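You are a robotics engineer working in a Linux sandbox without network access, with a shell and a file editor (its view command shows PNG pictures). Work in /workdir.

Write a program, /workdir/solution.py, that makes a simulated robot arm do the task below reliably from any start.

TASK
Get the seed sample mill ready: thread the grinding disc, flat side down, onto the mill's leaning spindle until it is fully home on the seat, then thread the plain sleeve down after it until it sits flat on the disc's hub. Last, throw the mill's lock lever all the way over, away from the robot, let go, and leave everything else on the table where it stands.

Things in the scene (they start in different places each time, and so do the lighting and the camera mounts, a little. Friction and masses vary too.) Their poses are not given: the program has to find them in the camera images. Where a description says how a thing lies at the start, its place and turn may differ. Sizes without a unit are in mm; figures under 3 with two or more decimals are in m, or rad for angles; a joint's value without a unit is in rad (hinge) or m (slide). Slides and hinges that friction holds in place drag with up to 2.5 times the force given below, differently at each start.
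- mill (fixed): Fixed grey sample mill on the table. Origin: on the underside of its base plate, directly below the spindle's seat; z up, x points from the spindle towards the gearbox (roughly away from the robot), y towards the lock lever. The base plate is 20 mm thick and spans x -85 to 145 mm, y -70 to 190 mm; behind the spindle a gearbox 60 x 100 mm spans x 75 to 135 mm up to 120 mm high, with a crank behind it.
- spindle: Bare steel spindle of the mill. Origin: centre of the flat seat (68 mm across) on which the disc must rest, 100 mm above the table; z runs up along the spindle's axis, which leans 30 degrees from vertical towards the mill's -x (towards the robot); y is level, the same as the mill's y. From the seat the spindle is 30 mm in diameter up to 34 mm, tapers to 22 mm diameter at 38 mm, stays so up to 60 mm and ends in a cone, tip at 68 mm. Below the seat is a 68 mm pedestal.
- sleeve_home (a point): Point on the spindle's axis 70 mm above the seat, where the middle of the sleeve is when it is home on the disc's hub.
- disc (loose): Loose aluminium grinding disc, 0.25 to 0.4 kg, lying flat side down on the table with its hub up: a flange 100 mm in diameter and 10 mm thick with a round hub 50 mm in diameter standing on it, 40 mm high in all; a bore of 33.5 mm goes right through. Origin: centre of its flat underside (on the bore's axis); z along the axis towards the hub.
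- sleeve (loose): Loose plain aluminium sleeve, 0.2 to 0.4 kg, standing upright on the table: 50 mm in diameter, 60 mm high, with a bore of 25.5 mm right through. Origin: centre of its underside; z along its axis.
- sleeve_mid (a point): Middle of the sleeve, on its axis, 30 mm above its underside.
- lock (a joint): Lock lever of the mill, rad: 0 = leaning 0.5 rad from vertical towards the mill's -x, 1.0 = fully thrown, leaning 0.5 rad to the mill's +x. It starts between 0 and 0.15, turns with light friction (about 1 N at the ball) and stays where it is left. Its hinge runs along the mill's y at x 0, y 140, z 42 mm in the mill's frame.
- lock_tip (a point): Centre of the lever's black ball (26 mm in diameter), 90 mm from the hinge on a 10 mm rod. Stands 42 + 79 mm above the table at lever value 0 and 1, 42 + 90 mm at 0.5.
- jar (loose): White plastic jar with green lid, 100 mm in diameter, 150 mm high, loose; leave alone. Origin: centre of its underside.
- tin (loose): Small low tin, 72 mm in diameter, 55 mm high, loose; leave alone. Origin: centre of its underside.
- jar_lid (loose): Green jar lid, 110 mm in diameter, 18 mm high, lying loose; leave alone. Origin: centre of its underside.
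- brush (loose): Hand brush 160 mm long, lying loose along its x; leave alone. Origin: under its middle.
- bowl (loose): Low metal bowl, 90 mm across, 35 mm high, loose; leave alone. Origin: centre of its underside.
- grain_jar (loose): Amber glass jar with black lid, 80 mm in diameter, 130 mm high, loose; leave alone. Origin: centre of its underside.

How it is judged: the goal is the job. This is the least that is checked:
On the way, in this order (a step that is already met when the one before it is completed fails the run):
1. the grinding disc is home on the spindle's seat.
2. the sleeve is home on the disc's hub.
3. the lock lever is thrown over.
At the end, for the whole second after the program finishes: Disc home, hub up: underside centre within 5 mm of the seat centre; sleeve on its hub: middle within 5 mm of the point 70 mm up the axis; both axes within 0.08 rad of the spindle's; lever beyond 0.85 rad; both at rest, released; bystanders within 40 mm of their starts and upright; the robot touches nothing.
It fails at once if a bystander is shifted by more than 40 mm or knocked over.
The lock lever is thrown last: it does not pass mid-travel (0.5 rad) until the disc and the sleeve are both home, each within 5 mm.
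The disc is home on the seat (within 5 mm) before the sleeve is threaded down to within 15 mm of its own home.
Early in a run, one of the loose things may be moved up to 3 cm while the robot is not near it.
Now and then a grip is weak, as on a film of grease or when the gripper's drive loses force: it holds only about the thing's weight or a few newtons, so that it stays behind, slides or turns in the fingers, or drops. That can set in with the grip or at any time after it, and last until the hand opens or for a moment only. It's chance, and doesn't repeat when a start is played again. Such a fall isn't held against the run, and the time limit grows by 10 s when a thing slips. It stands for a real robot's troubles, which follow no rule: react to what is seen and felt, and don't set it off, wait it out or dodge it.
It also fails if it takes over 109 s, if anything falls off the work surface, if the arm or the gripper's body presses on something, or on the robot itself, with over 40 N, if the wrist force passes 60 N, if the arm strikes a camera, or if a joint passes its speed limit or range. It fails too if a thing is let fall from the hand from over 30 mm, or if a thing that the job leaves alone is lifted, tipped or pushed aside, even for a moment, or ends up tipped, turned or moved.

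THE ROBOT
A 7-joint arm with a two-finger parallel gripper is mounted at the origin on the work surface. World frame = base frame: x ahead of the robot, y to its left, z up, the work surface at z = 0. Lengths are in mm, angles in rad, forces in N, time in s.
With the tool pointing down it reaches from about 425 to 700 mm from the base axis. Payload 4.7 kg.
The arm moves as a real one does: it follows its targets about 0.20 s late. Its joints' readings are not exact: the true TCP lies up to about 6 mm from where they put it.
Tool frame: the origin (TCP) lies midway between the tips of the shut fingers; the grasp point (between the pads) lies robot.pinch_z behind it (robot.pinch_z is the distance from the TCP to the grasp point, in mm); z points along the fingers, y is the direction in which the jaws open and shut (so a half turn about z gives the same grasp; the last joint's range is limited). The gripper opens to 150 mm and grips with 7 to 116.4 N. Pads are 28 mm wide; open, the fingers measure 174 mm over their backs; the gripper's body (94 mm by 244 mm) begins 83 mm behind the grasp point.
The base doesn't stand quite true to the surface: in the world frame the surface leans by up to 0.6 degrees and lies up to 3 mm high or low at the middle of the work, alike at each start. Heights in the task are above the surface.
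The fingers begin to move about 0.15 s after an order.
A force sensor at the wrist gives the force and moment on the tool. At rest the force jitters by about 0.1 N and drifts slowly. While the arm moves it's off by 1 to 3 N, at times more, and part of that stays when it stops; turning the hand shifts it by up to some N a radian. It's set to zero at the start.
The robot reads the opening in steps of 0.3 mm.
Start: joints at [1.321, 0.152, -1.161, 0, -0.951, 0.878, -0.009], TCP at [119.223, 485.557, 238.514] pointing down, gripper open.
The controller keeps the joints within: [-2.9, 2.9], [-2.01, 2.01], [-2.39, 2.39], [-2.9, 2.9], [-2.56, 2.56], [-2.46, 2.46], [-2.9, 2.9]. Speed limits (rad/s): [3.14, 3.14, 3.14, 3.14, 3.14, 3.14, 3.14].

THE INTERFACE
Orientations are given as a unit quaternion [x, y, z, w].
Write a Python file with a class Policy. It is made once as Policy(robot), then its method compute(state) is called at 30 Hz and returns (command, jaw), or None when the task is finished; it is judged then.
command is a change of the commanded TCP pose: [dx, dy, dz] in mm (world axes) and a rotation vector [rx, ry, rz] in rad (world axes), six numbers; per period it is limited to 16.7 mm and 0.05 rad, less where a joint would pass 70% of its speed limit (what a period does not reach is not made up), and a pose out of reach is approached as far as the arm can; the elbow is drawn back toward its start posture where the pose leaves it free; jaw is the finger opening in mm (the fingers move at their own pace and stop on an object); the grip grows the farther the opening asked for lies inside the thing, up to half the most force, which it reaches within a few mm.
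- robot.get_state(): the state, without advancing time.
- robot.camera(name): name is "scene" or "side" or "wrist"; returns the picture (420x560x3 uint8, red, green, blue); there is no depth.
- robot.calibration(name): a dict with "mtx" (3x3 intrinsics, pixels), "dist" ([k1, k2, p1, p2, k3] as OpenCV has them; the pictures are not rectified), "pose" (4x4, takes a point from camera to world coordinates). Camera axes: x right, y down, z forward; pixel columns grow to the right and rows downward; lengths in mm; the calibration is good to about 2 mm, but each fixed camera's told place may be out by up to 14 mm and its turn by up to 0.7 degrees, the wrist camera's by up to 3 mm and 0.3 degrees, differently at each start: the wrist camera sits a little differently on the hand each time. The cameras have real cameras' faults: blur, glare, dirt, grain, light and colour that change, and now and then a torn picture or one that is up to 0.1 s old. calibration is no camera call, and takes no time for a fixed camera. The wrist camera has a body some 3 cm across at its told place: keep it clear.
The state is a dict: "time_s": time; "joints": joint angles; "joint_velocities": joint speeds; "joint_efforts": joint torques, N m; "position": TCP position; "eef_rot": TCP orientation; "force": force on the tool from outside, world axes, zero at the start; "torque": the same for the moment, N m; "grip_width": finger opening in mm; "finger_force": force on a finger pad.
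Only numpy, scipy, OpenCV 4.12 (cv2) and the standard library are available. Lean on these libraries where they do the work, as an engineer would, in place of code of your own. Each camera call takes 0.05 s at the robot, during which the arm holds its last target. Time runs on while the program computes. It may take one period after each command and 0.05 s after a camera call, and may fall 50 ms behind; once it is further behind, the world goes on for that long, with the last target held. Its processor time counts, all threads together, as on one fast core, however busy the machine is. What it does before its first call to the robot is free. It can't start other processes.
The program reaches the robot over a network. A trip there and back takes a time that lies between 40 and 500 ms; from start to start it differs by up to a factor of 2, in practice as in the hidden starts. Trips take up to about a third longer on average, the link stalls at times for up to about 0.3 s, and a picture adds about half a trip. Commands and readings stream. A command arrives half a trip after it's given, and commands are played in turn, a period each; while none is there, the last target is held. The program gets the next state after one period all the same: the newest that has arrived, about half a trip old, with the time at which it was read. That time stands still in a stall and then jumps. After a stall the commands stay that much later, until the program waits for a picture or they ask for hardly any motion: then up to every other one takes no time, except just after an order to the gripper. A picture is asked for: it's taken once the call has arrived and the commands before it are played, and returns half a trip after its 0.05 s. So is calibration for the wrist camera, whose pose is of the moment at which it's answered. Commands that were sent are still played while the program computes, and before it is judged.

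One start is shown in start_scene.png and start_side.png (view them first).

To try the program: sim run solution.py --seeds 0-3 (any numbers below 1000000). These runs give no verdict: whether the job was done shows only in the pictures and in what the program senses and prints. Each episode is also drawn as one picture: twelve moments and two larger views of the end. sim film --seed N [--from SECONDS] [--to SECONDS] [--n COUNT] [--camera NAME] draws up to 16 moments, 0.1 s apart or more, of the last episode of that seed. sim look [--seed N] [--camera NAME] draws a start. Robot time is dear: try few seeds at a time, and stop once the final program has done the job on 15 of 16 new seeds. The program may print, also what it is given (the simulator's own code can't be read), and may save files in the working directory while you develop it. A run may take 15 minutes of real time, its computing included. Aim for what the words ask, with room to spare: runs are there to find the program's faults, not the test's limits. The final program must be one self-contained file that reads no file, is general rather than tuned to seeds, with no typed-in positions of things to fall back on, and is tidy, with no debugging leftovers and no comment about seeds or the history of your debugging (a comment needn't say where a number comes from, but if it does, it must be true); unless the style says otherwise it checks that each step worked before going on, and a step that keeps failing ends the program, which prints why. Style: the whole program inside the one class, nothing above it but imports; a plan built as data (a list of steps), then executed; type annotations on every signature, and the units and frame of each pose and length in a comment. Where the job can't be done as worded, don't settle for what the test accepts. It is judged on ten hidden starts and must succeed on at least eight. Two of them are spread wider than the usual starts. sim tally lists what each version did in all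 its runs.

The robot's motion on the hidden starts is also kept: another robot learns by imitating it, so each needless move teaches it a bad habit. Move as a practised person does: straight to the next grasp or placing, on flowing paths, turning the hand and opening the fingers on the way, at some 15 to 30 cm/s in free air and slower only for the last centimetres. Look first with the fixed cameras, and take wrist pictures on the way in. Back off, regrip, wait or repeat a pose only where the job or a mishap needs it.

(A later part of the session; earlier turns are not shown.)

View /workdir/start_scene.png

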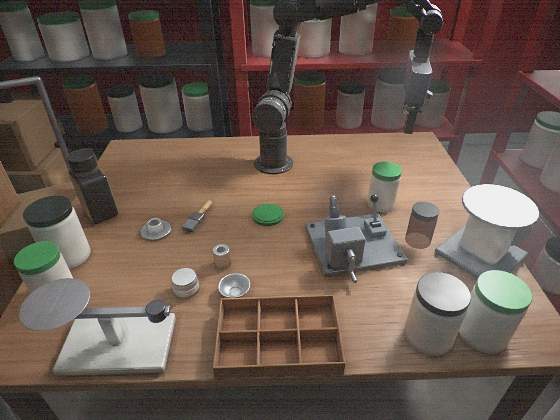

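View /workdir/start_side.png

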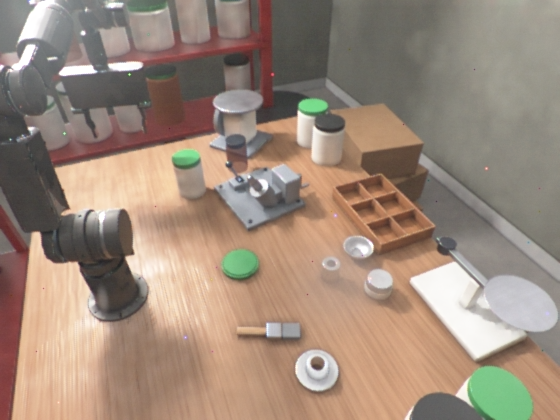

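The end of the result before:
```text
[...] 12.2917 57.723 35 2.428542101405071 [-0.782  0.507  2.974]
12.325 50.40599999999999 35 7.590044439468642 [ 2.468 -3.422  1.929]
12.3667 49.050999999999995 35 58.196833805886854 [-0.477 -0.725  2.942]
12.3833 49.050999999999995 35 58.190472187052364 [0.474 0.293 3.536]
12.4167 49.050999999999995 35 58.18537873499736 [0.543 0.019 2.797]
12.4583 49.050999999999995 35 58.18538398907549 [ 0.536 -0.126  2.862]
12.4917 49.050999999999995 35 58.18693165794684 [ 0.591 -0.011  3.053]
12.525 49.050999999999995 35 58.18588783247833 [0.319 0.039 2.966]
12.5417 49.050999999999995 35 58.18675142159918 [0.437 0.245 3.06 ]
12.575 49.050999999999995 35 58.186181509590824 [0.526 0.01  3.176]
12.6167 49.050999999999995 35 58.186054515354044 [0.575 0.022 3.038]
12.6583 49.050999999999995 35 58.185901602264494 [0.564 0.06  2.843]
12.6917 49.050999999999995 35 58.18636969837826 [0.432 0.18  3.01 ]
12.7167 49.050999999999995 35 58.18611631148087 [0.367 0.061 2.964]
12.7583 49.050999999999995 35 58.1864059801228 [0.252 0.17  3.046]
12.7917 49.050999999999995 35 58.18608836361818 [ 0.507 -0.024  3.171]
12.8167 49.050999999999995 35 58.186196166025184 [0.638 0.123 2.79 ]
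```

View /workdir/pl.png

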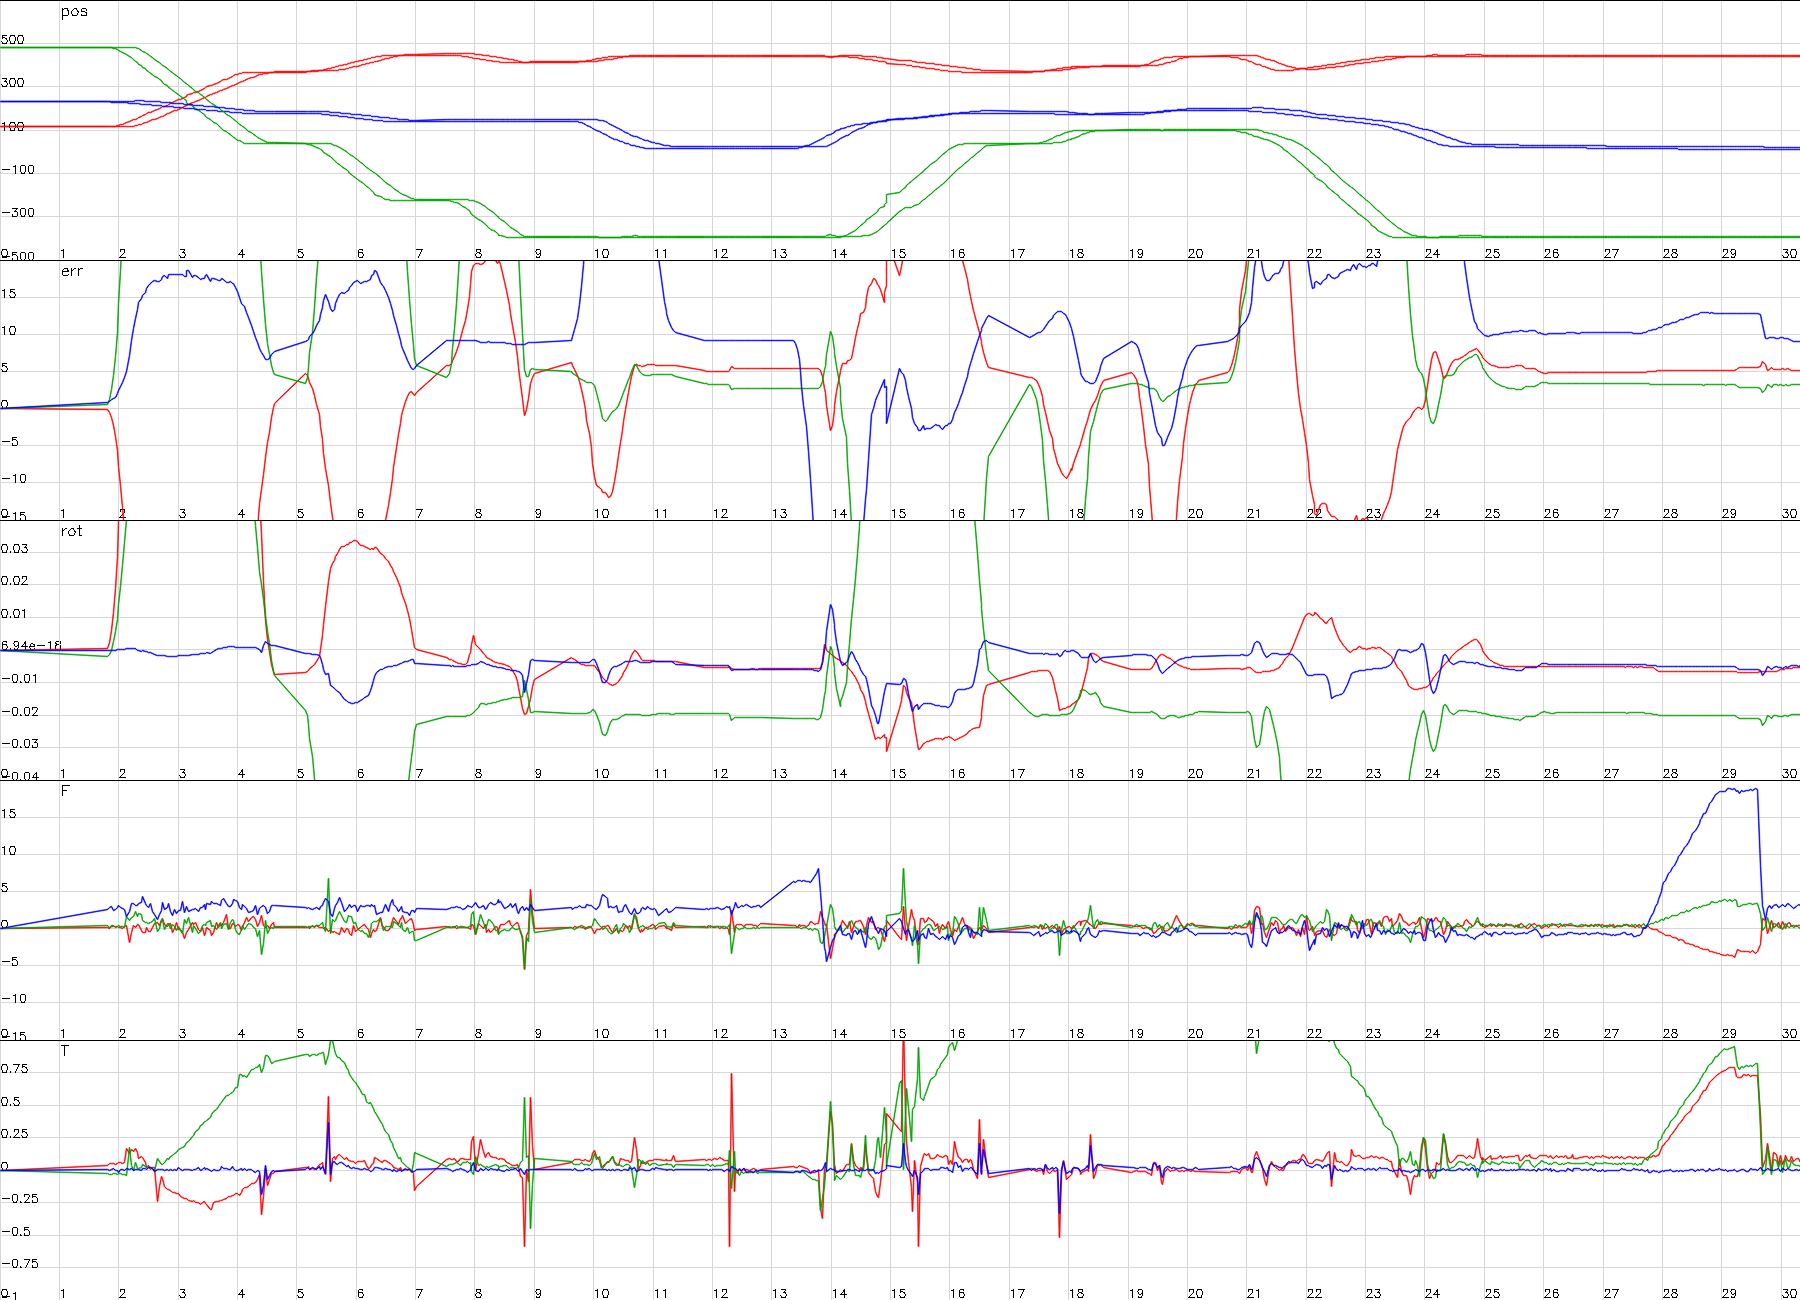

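```bash
cd /workdir; python3 -c "
import pickle,numpy as np,cv2
log,pics=pickle.load(open('data/m0.pkl','rb'))
a=cv2.resize(pics[5][1][20:320,0:360,::-1],None,fx=4,fy=4,interpolation=cv2.INTER_CUBIC)
cv2.imwrite('m.png',a)
from scipy.spatial.transform import Rotation as Rot
np.set_printoptions(precision=4,suppress=True)
for n,im,cal,st in pics:
  T=np.eye(4);T[:3,:3]=(Rot.from_quat(st['eef_rot'])*Rot.from_euler('y',np.pi)).as_matrix();T[:3,3]=st['position']
  X=np.linalg.inv(T)@cal['pose'];print(n,st['time_s'],X[:3,3],Rot.from_matrix(X[:3,:3]).as_rotvec(),st['joint_velocities'])
"
```

View /workdir/m.png

```text
mill 5.1083 [ 77.5289 -21.2537 200.9016] [ 2.0911 -2.0941 -0.2547] [ 0.0001 -0.0003 -0.0002 -0.0026  0.003  -0.0025 -0.0024]
sleeve 7.5 [ 77.5368 -21.2365 200.896 ] [ 2.0912 -2.094  -0.2547] [-0.003   0.0027  0.0056 -0.0016  0.0006  0.0025  0.0044]
disc 9.5333 [ 77.6055 -21.1749 200.9137] [ 2.0912 -2.0939 -0.2546] [-0.01    0.0003 -0.001   0.005   0.0003 -0.0003 -0.002 ]
pre 11.825 [ 77.5349 -21.2664 200.9174] [ 2.0911 -2.0941 -0.2546] [-0.0022  0.0017 -0.0009  0.0004 -0.0002  0.0005 -0.0002]
held 13.3 [ 77.5372 -21.2469 200.9152] [ 2.0911 -2.0941 -0.2546] [-0.0012  0.     -0.0001  0.0003 -0.0019 -0.0018 -0.0002]
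mill2 17.2917 [ 77.5385 -21.2581 200.9078] [ 2.0911 -2.0941 -0.2546] [ 0.003  -0.0008 -0.     -0.0038  0.0159  0.0002  0.0005]
mill3 19.0417 [ 77.5336 -21.2616 200.9037] [ 2.0911 -2.0941 -0.2546] [ 0.0007  0.0015  0.0018 -0.0005  0.0023  0.0015  0.0013]
mill4 20.6417 [ 77.538 -21.256 200.909] [ 2.0911 -2.0941 -0.2547] [-0.0018  0.0012 -0.0005  0.0016  0.0013 -0.0002 -0.0014]
```

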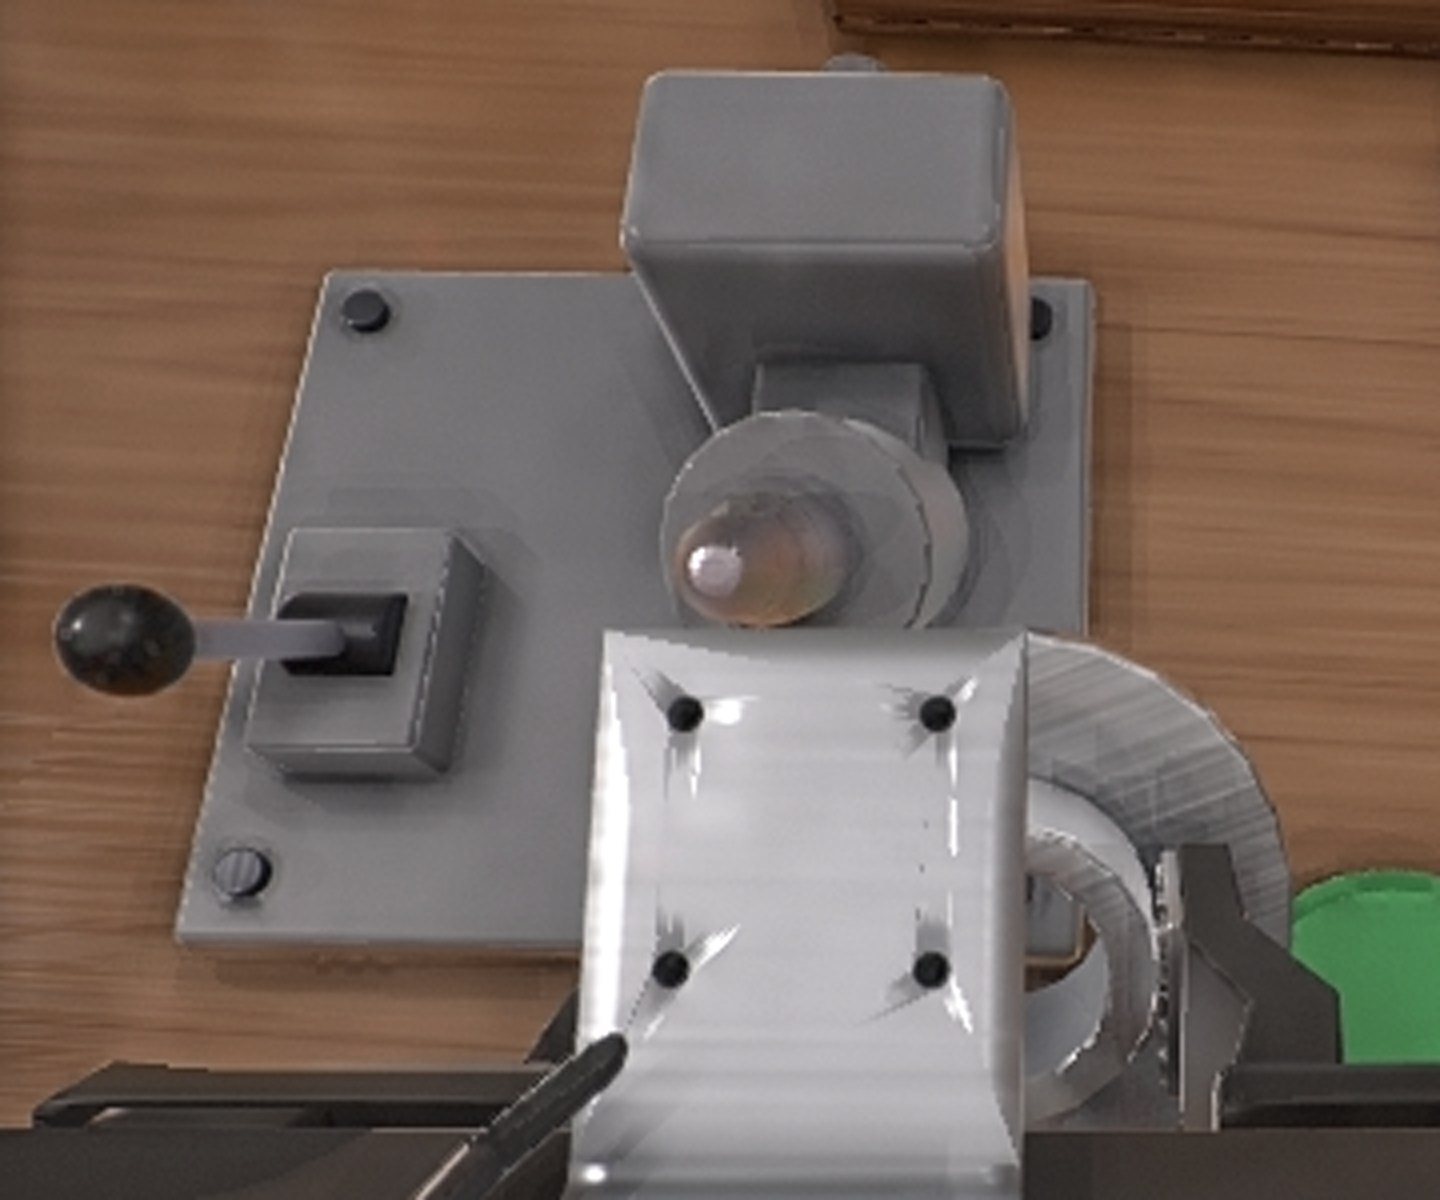

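```bash
cd /workdir; cat > solution.py <<'E'
from collections import deque
from typing import Any, Callable, Generator, NamedTuple, Optional

import cv2
import numpy as np
from scipy import ndimage, optimize
from scipy.spatial.transform import Rotation


class Policy:
    Motion = Generator[np.ndarray, None, Any]

    class Mishap(Exception):
        pass

    class View(NamedTuple):
        gradient: np.ndarray
        edges: np.ndarray
        clear: np.ndarray
        matrix: np.ndarray
        eye: np.ndarray

    RATE = 30.0
    LEAN = np.pi / 6
    GRIP = {"disc": 16.0, "sleeve": 30.0}
    HOME = {"disc": 0.0, "sleeve": 40.0}
    TIP = 68.0
    OPEN, SHUT = 80.0, 38.0

    def __init__(self, robot: Any) -> None:
        self.robot = robot
        self.jaw = 150.0
        self.target = None
        self.history = deque(maxlen=5)
        self.exit = []
        self.script = self.execute()

    def compute(self, state: dict) -> Optional[tuple]:
        self.sense(state)
        if self.target is None:
            self.target = self.hand.copy()
        pose = next(self.script, None)
        if pose is None:
            return None
        turn = Rotation.from_euler("ZYX", pose[3:]) * Rotation.from_euler("ZYX", self.target[3:]).inv()
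        command = np.r_[pose[:3] - self.target[:3], turn.as_rotvec()]
        self.target = pose.copy()
        return command, self.jaw

    def sense(self, state):
        self.state = state
        turn = Rotation.from_quat(state["eef_rot"]) * Rotation.from_euler("y", np.pi)
        self.hand = np.r_[state["position"], turn.as_euler("ZYX")]
        self.history.append(state)

    def note(self, *a): pass

    def execute(self):
        self.survey()
        for part in ("disc", "sleeve"):
            yield from self.pick(part)
            yield from self.carry(part)
            yield from self.thread(part)
        yield from self.throw()

    # geometry
    @staticmethod
    def frame(pose):
        m = np.eye(4)
        m[:3, :3] = Rotation.from_euler("ZYX", pose[3:]).as_matrix()
        m[:3, 3] = pose[:3]
        return m

    @staticmethod
    def pose(m):
        return np.r_[m[:3, 3], Rotation.from_matrix(m[:3, :3]).as_euler("ZYX")]

    def offset(self, base, x=0., y=0., z=0., yaw=0., pitch=0., roll=0.):
        return self.pose(self.frame(base) @ self.frame(np.array([x, y, z, yaw, pitch, roll])))

    def spindle(self):
        return self.offset(self.mill, z=100., pitch=-self.LEAN)

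    @staticmethod
    def ring(radius, z, count, span=np.pi, towards=0.):
        a = towards + span * ((2 * np.arange(count) + 1) / count - 1)
        return np.c_[radius * np.cos(a), radius * np.sin(a), np.full(count, z), -np.sin(a), np.cos(a), 0 * a]

    @staticmethod
    def line(start, end, count):
        along = np.subtract(end, start, dtype=float)
        share = (np.arange(count)[:, None] + .5) / count
        return np.c_[start + share * along, np.tile(along / np.linalg.norm(along), (count, 1))]

    def rectangle(self, x0, x1, y0, y1, z, count):
        c = [(x0, y0, z), (x1, y0, z), (x1, y1, z), (x0, y1, z)]
        return np.vstack([self.line(c[i - 1], c[i], count) for i in range(4)])

    def moved(self, model, pose):
        m = self.frame(pose)
        return np.c_[model[:, :3] @ m[:3, :3].T + m[:3, 3], model[:, 3:] @ m[:3, :3].T]

    def outline(self, thing):
        ring, q = self.ring, np.pi / 2
        def flanks(r, z0, z1, n):
            return np.vstack([self.line((0, y, z0), (0, y, z1), n) for y in (-r, r)])
        return np.vstack({
            "disc": [ring(50, 10, 24, 2.3), ring(50, 0, 8, 1.2), ring(25, 40, 14), ring(16.75, 40, 14), flanks(25, 12, 38, 2), ring(25, 10, 6, q)],
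            "sleeve": [ring(25, 60, 18), ring(12.75, 60, 14), flanks(25, 3, 57, 4), ring(25, 0, 6, q)],
            "tin": [ring(36, 55, 24), flanks(36, 3, 52, 4), ring(36, 0, 10, q)],
            "bowl": [ring(45, 35, 32)],
            "mill": [self.rectangle(-85, 145, -70, 190, 20, 10), self.rectangle(75, 135, -50, 50, 120, 4)],
        }[thing])

    def rims(self, part):
        ring = self.ring
        return np.vstack({"disc": [ring(50, 10, 72), ring(25, 40, 40), ring(16.75, 40, 32)],
                          "sleeve": [ring(25, 60, 48), ring(12.75, 60, 32)]}[part])

    def mill_edges(self, part):
        seat = np.array([0, 0, 100., 0, -self.LEAN, 0])
        top = self.ring(34, 0, 48) if part == "disc" else self.rims("disc")
        return np.vstack([self.line((-85, -70, 20), (-85, 190, 20), 40), self.line((-85, -70, 20), (145, -70, 20), 30),
                          self.line((145, 110, 20), (145, 190, 20), 10),
                          self.rectangle(75, 135, -50, 50, 119, 12),
                          self.line((76, -50, 25), (76, -50, 115), 10), self.line((76, 50, 25), (76, 50, 115), 10),
                          self.moved(top, seat)])

    # vision
    def make_view(self, image, calibration, camera, wrist):
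        mtx = np.asarray(calibration["mtx"])
        image = cv2.undistort(image, mtx, np.asarray(calibration["dist"]))
        lab = cv2.GaussianBlur(cv2.cvtColor(image.astype(np.float32) / 255, cv2.COLOR_RGB2Lab), (0, 0), .8)
        lab[..., 1:] = 1.5 * cv2.GaussianBlur(lab[..., 1:], (0, 0), .7)
        gx, gy = cv2.Scharr(lab, -1, 1, 0), cv2.Scharr(lab, -1, 0, 1)
        xx, yy, xy = (np.einsum("ijk,ijk->ij", a, b) for a, b in ((gx, gx), (gy, gy), (gx, gy)))
        energy = xx + yy
        floor = 4 * np.median(energy[::3, ::3]) + .5 * cv2.GaussianBlur(energy, (0, 0), 4) + 1
        clear = np.ones(energy.shape, np.float32)
        if wrist:
            clear[292:] = clear[172:, 135:266] = 0
        edges = np.dstack([xx - yy, 2 * xy]) * (clear / (energy + floor))[..., None]
        return self.View(np.dstack([xx, xy, yy]), edges, clear, mtx @ np.linalg.inv(camera)[:3], camera[:3, 3])

    def look(self, name):
        image = self.robot.camera(name)
        if name == "wrist":
            self.sense(self.robot.get_state())
            return self.make_view(image, self.lens, self.frame(self.hand) @ self.mount, True)
        calibration = self.robot.calibration(name)
        return self.make_view(image, calibration, np.asarray(calibration["pose"]), False)

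    @staticmethod
    def project(view, model, poses):
        """Pixels and unit normals."""
        poses = np.atleast_2d(poses)
        turn = (view.matrix[:, :3] @ Rotation.from_euler("ZYX", poses[:, 3:]).as_matrix()).astype(np.float32)
        shift = (poses[:, :3] @ view.matrix[:, :3].T + view.matrix[:, 3]).astype(np.float32)
        model = model.astype(np.float32)
        turn = turn.transpose(1, 0, 2)
        u, v, w = turn @ model[:, :3].T + shift.T[..., None]
        du, dv, dw = turn @ model[:, 3:].T
        u, v = u / w, v / w
        nu, nv = dv - v * dw, u * dw - du
        length = np.sqrt(nu * nu + nv * nv) + 1e-6
        return u, v, nu / length, nv / length

    def match(self, view, model, poses):
        scores = []
        for batch in np.array_split(poses, len(poses) // 1000 + 1):
            u, v, nu, nv = self.project(view, model, batch)
            edge = cv2.remap(view.edges, u, v, cv2.INTER_LINEAR)
            scores.append((edge[..., 0] * (nu * nu - nv * nv) + 2 * edge[..., 1] * nu * nv).mean(1))
        return np.concatenate(scores)

    @staticmethod
    def grid(centre, reach, step):
        axes = [c + s * np.arange(-(r // s), r // s + 1) for c, r, s in zip(centre, reach, step)]
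        return np.stack(np.meshgrid(*axes, indexing="ij"), -1).reshape(-1, 6)

    def search(self, view, model, centre, reach, step):
        poses = self.grid(centre, reach, step)
        return poses[self.match(view, model, poses).argmax()]

    def refine(self, view, model, pose, prior, spread):
        def residuals(p):
            pu, pv = self.project(view, model, p)[:2]
            miss = weight * ((pu[0] - eu) * nu + (pv[0] - ev) * nv)
            return np.r_[miss, (p - prior) / spread]
        for reach in (3., 2., 1.5):
            u, v, nu, nv = (a[0] for a in self.project(view, model, pose))
            steps = np.linspace(-reach - 1, reach + 1, 33, dtype=np.float32)
            su, sv = u[:, None] + nu[:, None] * steps, v[:, None] + nv[:, None] * steps
            tensor = cv2.remap(view.gradient, su, sv, cv2.INTER_CUBIC)
            across = np.einsum("ijk,ik->ij", tensor, np.c_[nu * nu, 2 * nu * nv, nv * nv])
            peak = (across * np.exp(-.5 * (steps / reach) ** 2)).argmax(1)
            rows = np.arange(len(u))
            eu, ev = su[rows, peak], sv[rows, peak]
            edge = cv2.remap(view.edges, eu[None], ev[None], cv2.INTER_LINEAR)[0]
            weight = np.clip(edge[:, 0] * (nu * nu - nv * nv) + 2 * edge[:, 1] * nu * nv, 0, 1)
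            pose = optimize.least_squares(residuals, pose, loss="soft_l1", f_scale=.5, x_scale=spread, max_nfev=6,
                                          jac=lambda p: optimize.approx_fprime(p, residuals, .02 * np.asarray(spread))).x
        u, v = self.project(view, model, pose)[:2]
        seen = cv2.remap(view.clear, u, v, cv2.INTER_NEAREST).mean()
        return pose, float(self.match(view, model, pose[None])[0] / max(seen, .1))

    def survey(self):
        self.lens = self.robot.calibration("wrist")
        self.sense(self.robot.get_state())
        self.mount = np.linalg.inv(self.frame(self.hand)) @ np.asarray(self.lens["pose"])
        views = [self.look("scene"), self.look("side")]
        self.locate(views)

    def locate(self, views):
        model = self.outline("mill")
        mills = []
        for view in views:
            rough = self.search(view, model, (560, 170, 0, 0, 0, 0), (190, 230, 0, .6, 0, 0), (8, 8, 1, .06, 1, 1))
            mills.append(self.search(view, model, rough, (10, 10, 0, .06, 0, 0), (2, 2, 1, .01, 1, 1)))
        self.mill = np.mean(mills, 0)
        self.things = {}
        poses = self.grid((540, -200, 0, 0, 0, 0), (240, 320, 0, 0, 0, 0), (4, 4, 1, 1, 1, 1))
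        for thing in ("bowl", "tin", "disc", "sleeve"):
            total = 0
            for view, mill in zip(views, mills):
                trial = poses + (mill - self.mill) * (1, 1, 0, 0, 0, 0)
                trial[:, 3] = np.arctan2(view.eye[1] - trial[:, 1], view.eye[0] - trial[:, 0])
                score = self.match(view, self.outline(thing), trial).reshape(121, -1)
                total = total + ndimage.maximum_filter(score, 5)
            total = ndimage.uniform_filter(total, 3).ravel()
            self.things[thing] = poses[total.argmax()]
            self.note(thing, self.things[thing], total.max())
        self.note("mill", mills)

    # motion
    def path(self, legs):
        points = [self.target[None]]
        for goal, speed in self.exit + legs:
            start = points[-1][-1]
            seconds = max(np.linalg.norm(goal[:3] - start[:3]) / speed, np.linalg.norm(goal[3:] - start[3:]) / 1.0)
            points.append(np.linspace(start, goal, int(np.ceil(seconds * self.RATE)) + 1)[1:])
        self.exit = []
        window = np.hanning(15)[1:-1]
        padded = np.pad(np.vstack(points), ((5, 6), (0, 0)), "edge")
        return ndimage.convolve1d(padded, window / window.sum(), axis=0, mode="nearest")

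    def sweep(self, start, goal):
        a, b = (np.r_[np.hypot(*p[:2]), np.arctan2(p[1], p[0]), p[2:]] for p in (start, goal))
        return [(np.r_[p[0] * np.cos(p[1]), p[0] * np.sin(p[1]), p[2:]], 290.) for p in np.linspace(a, b, 7)[1:]]

    def speed(self):
        first, last = self.history[-3], self.history[-1]
        seconds = last["time_s"] - first["time_s"]
        return np.linalg.norm(last["position"] - first["position"]) / seconds if seconds > 0 else np.inf

    def settle(self, speed):
        for tick in range(45):
            if tick >= 5 and self.speed() < speed:
                return
            yield self.target

    def force(self):
        return np.median([s["force"] for s in list(self.history)[-3:]], 0)

    def pick(self, part):
        at = self.things[part]
        yaw = self.mill[3] + np.pi / 2
        yaw = min(yaw, np.arctan2(at[1], at[0]) + 2.4)
        spot = np.r_[at[:3], yaw, 0, 0]
        above = self.offset(spot, -25, 60, 180)
        yield from self.path(self.sweep(self.exit[-1][0] if self.exit else self.target, above))
        yield from self.settle(20)
        view = self.look("wrist")
        self.target = self.hand.copy()
        model = self.rims(part)
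        rough = self.search(view, model[::2], spot, (60, 60, 0, 0, 0, 0), (2, 2, 1, 1, 1, 1))
        found, quality = self.refine(view, model, rough, rough, (30, 30, 5, .01, .01, .01))
        self.note("pick", part, found, quality)
        spot = np.r_[found[:3], yaw, 0, 0]
        self.jaw = self.OPEN
        yield from self.path([(self.offset(spot, z=90), 220), (self.offset(spot, z=self.GRIP[part] + 20), 140), (self.offset(spot, z=self.GRIP[part]), 60)])
        yield from self.settle(30)
        self.jaw = self.SHUT
        for _ in range(40):
            yield self.target
            if self.state["finger_force"] > 30: break
        self.held = np.r_[0, 0, found[2] - self.hand[2], 0, 0, 0]
        self.note("held", np.linalg.inv(self.frame(self.hand)) @ np.r_[found[:3], 1], self.state["grip_width"])
        self.held[0] = (np.linalg.inv(self.frame(self.hand)) @ np.r_[found[:3], 1])[0]
        self.exit = [(self.offset(self.target, z=15), 70), (self.offset(self.target, z=80), 180)]

    def grasping(self, y, z):
        return self.pose(self.frame(self.offset(self.spindle(), y=y, z=z, yaw=np.pi / 2)) @ np.linalg.inv(self.frame(self.held)))

    def carry(self, part):
        yield from self.path([(self.grasping(-80, self.TIP + 30), 260)])
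        yield from self.settle(15)
        view = self.look("wrist")
        self.target = self.hand.copy()
        self.bias = self.state["force"]
        model = self.mill_edges(part)
        rough = self.search(view, model[::2], self.mill, (36, 36, 0, .04, 0, 0), (2, 2, 1, .02, 1, 1))
        self.mill, quality = self.refine(view, model, rough, rough * (1, 1, 0, 1, 0, 0), (30, 30, 5, .05, .01, .01))
        self.note("mill", self.mill, quality, self.spindle())
        expect = self.pose(self.frame(self.hand) @ self.frame(self.held))
        rough = self.search(view, self.rims(part), expect, (6, 6, 6, 0, 0, 0), (1, 1, 2, 1, 1, 1))
        found, quality = self.refine(view, self.rims(part), rough, expect, (3, 3, 3, .01, .01, .01))
        held = self.pose(np.linalg.inv(self.frame(self.hand)) @ self.frame(found))
        self.note("inhand", self.held, held, quality)
        if part == "disc":
            self.skew = held[1]
        self.held[1] = self.skew

    def thread(self, part):
        home = self.HOME[part]
        yield from self.path([(self.grasping(0, self.TIP + 25), 180), (self.grasping(0, self.TIP + 3), 60)])
        goal = self.frame(self.grasping(0, home))
        axes = goal[:3, :3]
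        for tick in range(400):
            push = (self.force() - self.bias) @ axes
            at = (self.hand[:3] - goal[:3, 3]) @ axes
            lead = (self.target[:3] - goal[:3, 3]) @ axes
            if tick % 6 == 0: self.note("thr", at, lead, push)
            if push[2] > 7 and at[2] < 4 or at[2] < -6: break
            side = push[:2] - np.clip(push[:2], -2, 2)
            down = (20 if lead[2] > 4 else 8) if push[2] < 5 else .3 * (12 - push[2])
            yield self.target + np.r_[axes @ np.r_[.3 * side, -down] / self.RATE, 0, 0, 0]
        self.note("seated", at, lead, push)
        self.jaw = self.OPEN
        yield self.target + np.r_[axes[:, 2] * (at[2] - lead[2]), 0, 0, 0]
        while self.state["grip_width"] < 58:
            yield self.target
        self.exit = [(self.offset(self.target, z=20), 100), (self.offset(self.target, z=80 if part == "disc" else 55), 200)]

    def throw(self):
        def at(value, back, up=0.):
            a = value - .5
            return self.offset(self.mill, 90 * np.sin(a) - back, 140, 42 + 90 * np.cos(a) - self.robot.pinch_z + up, yaw=np.pi / 2)
        gap = 60 / 2 - 13
        legs = [(at(.07, 0, 70), 250), (at(.07, 0), 130)] + [(at(v, -gap), 90) for v in np.linspace(.1, .92, 6)]
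        for i, p in enumerate(self.path(legs)):
            if i == 15: self.jaw = 60
            yield p
        along = self.frame(self.mill)[:3, 0]
        for tick in range(90):
            self.note("lev", (self.hand - at(1, -gap))[:3] @ along, self.force() @ along) if tick % 4 == 0 else 0
            if self.force() @ along < -8: break
            yield self.target + np.r_[along * 10 / self.RATE, 0, 0, 0]
        yield from self.path([(at(1, 0, 5), 100), (at(1, 0, 70), 200)])
        yield from self.settle(20)
        self.look("wrist")
E
cat > dev_tail.py <<'E'


import pickle, os, time
_P = Policy
class Policy(_P):
    def __init__(s, robot):
        s.log=[]; s.pics=[]; np.set_printoptions(precision=3,suppress=True,linewidth=220)
        s.file=f'data/r{len([f for f in os.listdir("data") if f[0]=="r"])}.pkl'; print(s.file)
        super().__init__(robot)
    def note(s,*a): print(f"{s.state['time_s']:.2f}",*a)
    def make_view(s,image,cal,camera,wrist):
        s.pics.append((f"{s.state['time_s']:.1f}",image,cal,camera,wrist,s.hand.copy(),getattr(s,'mill',None),getattr(s,'held',None)))
        pickle.dump((s.log,s.pics),open(s.file,'wb'))
        return super().make_view(image,cal,camera,wrist)
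    def compute(s,st):
        r=super().compute(st)
        s.log.append((st,s.target.copy(),s.hand.copy(),s.jaw))
        if r is None or len(s.log)%60==0: pickle.dump((s.log,s.pics),open(s.file,'wb'))
        return r
E
cat solution.py dev_tail.py > dev.py; sim run dev.py --seeds 0
```

```text
seed 0: stopped at 17.12 s: the force at the wrist passed 60 N (17.12 s, 0.72 s of it while the program computed)
  peaks (forces smoothed over 0.04 s; joint_speed as a share of its limit): {'wrist_N': 61.88, 'joint_speed': 0.48}
  printed:
    data/r0.pkl
    0.10 bowl [ 688 -128    0    0    0    0] 1.4432102
    0.10 tin [ 684 -300    0    0    0    0] 1.0233773
    0.10 disc [ 436 -132    0    0    0    0] 0.92736995
    0.10 sleeve [ 596 -244    0    0    0    0] 0.9358491
    0.10 mill [array([528.  , 136.  ,   0.  ,  -0.05,   0.  ,   0.  ]), array([540.  , 122.  ,   0.  ,  -0.08,   0.  ,   0.  ])]
    5.22 pick disc [ 459.672 -118.751   -8.277    1.506   -0.005    0.012] 0.6235335469245911
    7.76 held [  2.248  -0.137 -15.903   1.   ] 49.592999999999996
    10.44 mill [541.531 126.541  -1.965  -0.063   0.05    0.015] 0.5361195802688599 [546.462 124.759  97.897  -0.071  -0.473   0.016]
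    10.44 inhand [  2.248   0.    -15.907   0.      0.      0.   ] [ -0.59   -1.14  -11.19   -0.     -0.004   0.001] 0.45853057503700256
    11.74 thr [-1.643  1.938 81.087] [-0.  0. 71.] [-0.025 -0.707  0.54 ]
    11.93 thr [ 1.648 -0.978 75.463] [-0.  0. 67.] [-0.361 -0.482 -0.616]
    12.13 thr [ 1.977 -3.519 72.509] [-0.  0. 63.] [-0.294  0.113 -0.336]
    12.32 thr [ 0.87  -2.175 67.889] [-0.  0. 59.] [-0.057  0.198 -0.296]
    12.53 thr [ 0.241 -1.001 62.757] [-0. -0. 55.] [ 0.332 -0.035 -0.009]
    12.73 thr [ 0.054 -0.57  58.58 ] [-0. -0. 51.] [-0.286  0.153 -0.099]
    12.92 thr [ 0.031 -0.467 55.086] [-0. -0. 47.] [-0.338  0.197 -0.146]
    13.13 thr [ 0.036 -0.402 50.812] [-0. -0. 43.] [-0.141 -0.057 -0.031]
    13.32 thr [ 0.056 -0.358 46.974] [-0. -0. 39.] [-0.424  0.21  -0.499]
    13.53 thr [ 0.083 -0.353 42.809] [-0. -0. 35.] [ 0.098  0.219 -0.082]
    13.74 thr [ 0.118 -0.325 38.643] [-0. -0. 31.] [-0.149  0.012 -0.01 ]
    13.94 thr [ 0.167 -0.291 34.64 ] [-0. -0. 27.] [-0.174  0.258  0.126]
    14.12 thr [ 0.224 -0.289 30.98 ] [-0. -0. 23.] [-0.018  0.028  0.091]
    14.32 thr [ 0.655 -0.476 27.164] [-0. -0. 19.] [0.99  0.484 1.418]
    14.54 thr [ 0.79  -0.204 22.668] [-0. -0. 15.] [1.284 0.556 0.315]
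    14.72 thr [ 0.763 -0.143 19.162] [-0. -0. 11.] [1.596 0.729 0.38 ]
    14.93 thr [ 0.925 -0.093 14.843] [ 0. -0.  7.] [1.967 0.892 0.446]
    15.14 thr [ 0.597 -0.161 10.663] [ 0.015 -0.     3.4  ] [2.732 1.339 0.899]
    15.33 thr [ 0.779 -0.294  6.879] [ 0.08 -0.    1.8 ] [3.499 1.408 0.869]
    15.54 thr [ 0.939 -0.222  3.586] [ 0.197 -0.     0.2  ] [4.276 1.71  1.136]
    15.73 thr [ 1.066 -0.25   1.783] [ 0.339 -0.    -1.4  ] [4.575 1.314 1.172]
    15.94 thr [ 1.191 -0.264  0.071] [ 0.499 -0.    -3.   ] [4.78  1.699 1.167]
    16.14 thr [ 1.307 -0.28  -1.534] [ 0.658 -0.    -4.6  ] [4.461 1.624 1.212]
    16.31 thr [ 1.384 -0.278 -2.883] [ 0.799 -0.    -6.2  ] [3.999 1.605 1.332]
    16.52 thr [ 0.006 -0.635 -4.432] [ 0.859 -0.    -7.8  ] [1.085 0.726 3.04 ]
    16.60 seated [ 0.041 -0.685 -4.744] [ 0.859 -0.    -8.333] [0.541 1.827 7.114]
seed 0 drawn, picture: /workdir/pics/film_20_0.png
1 run
```

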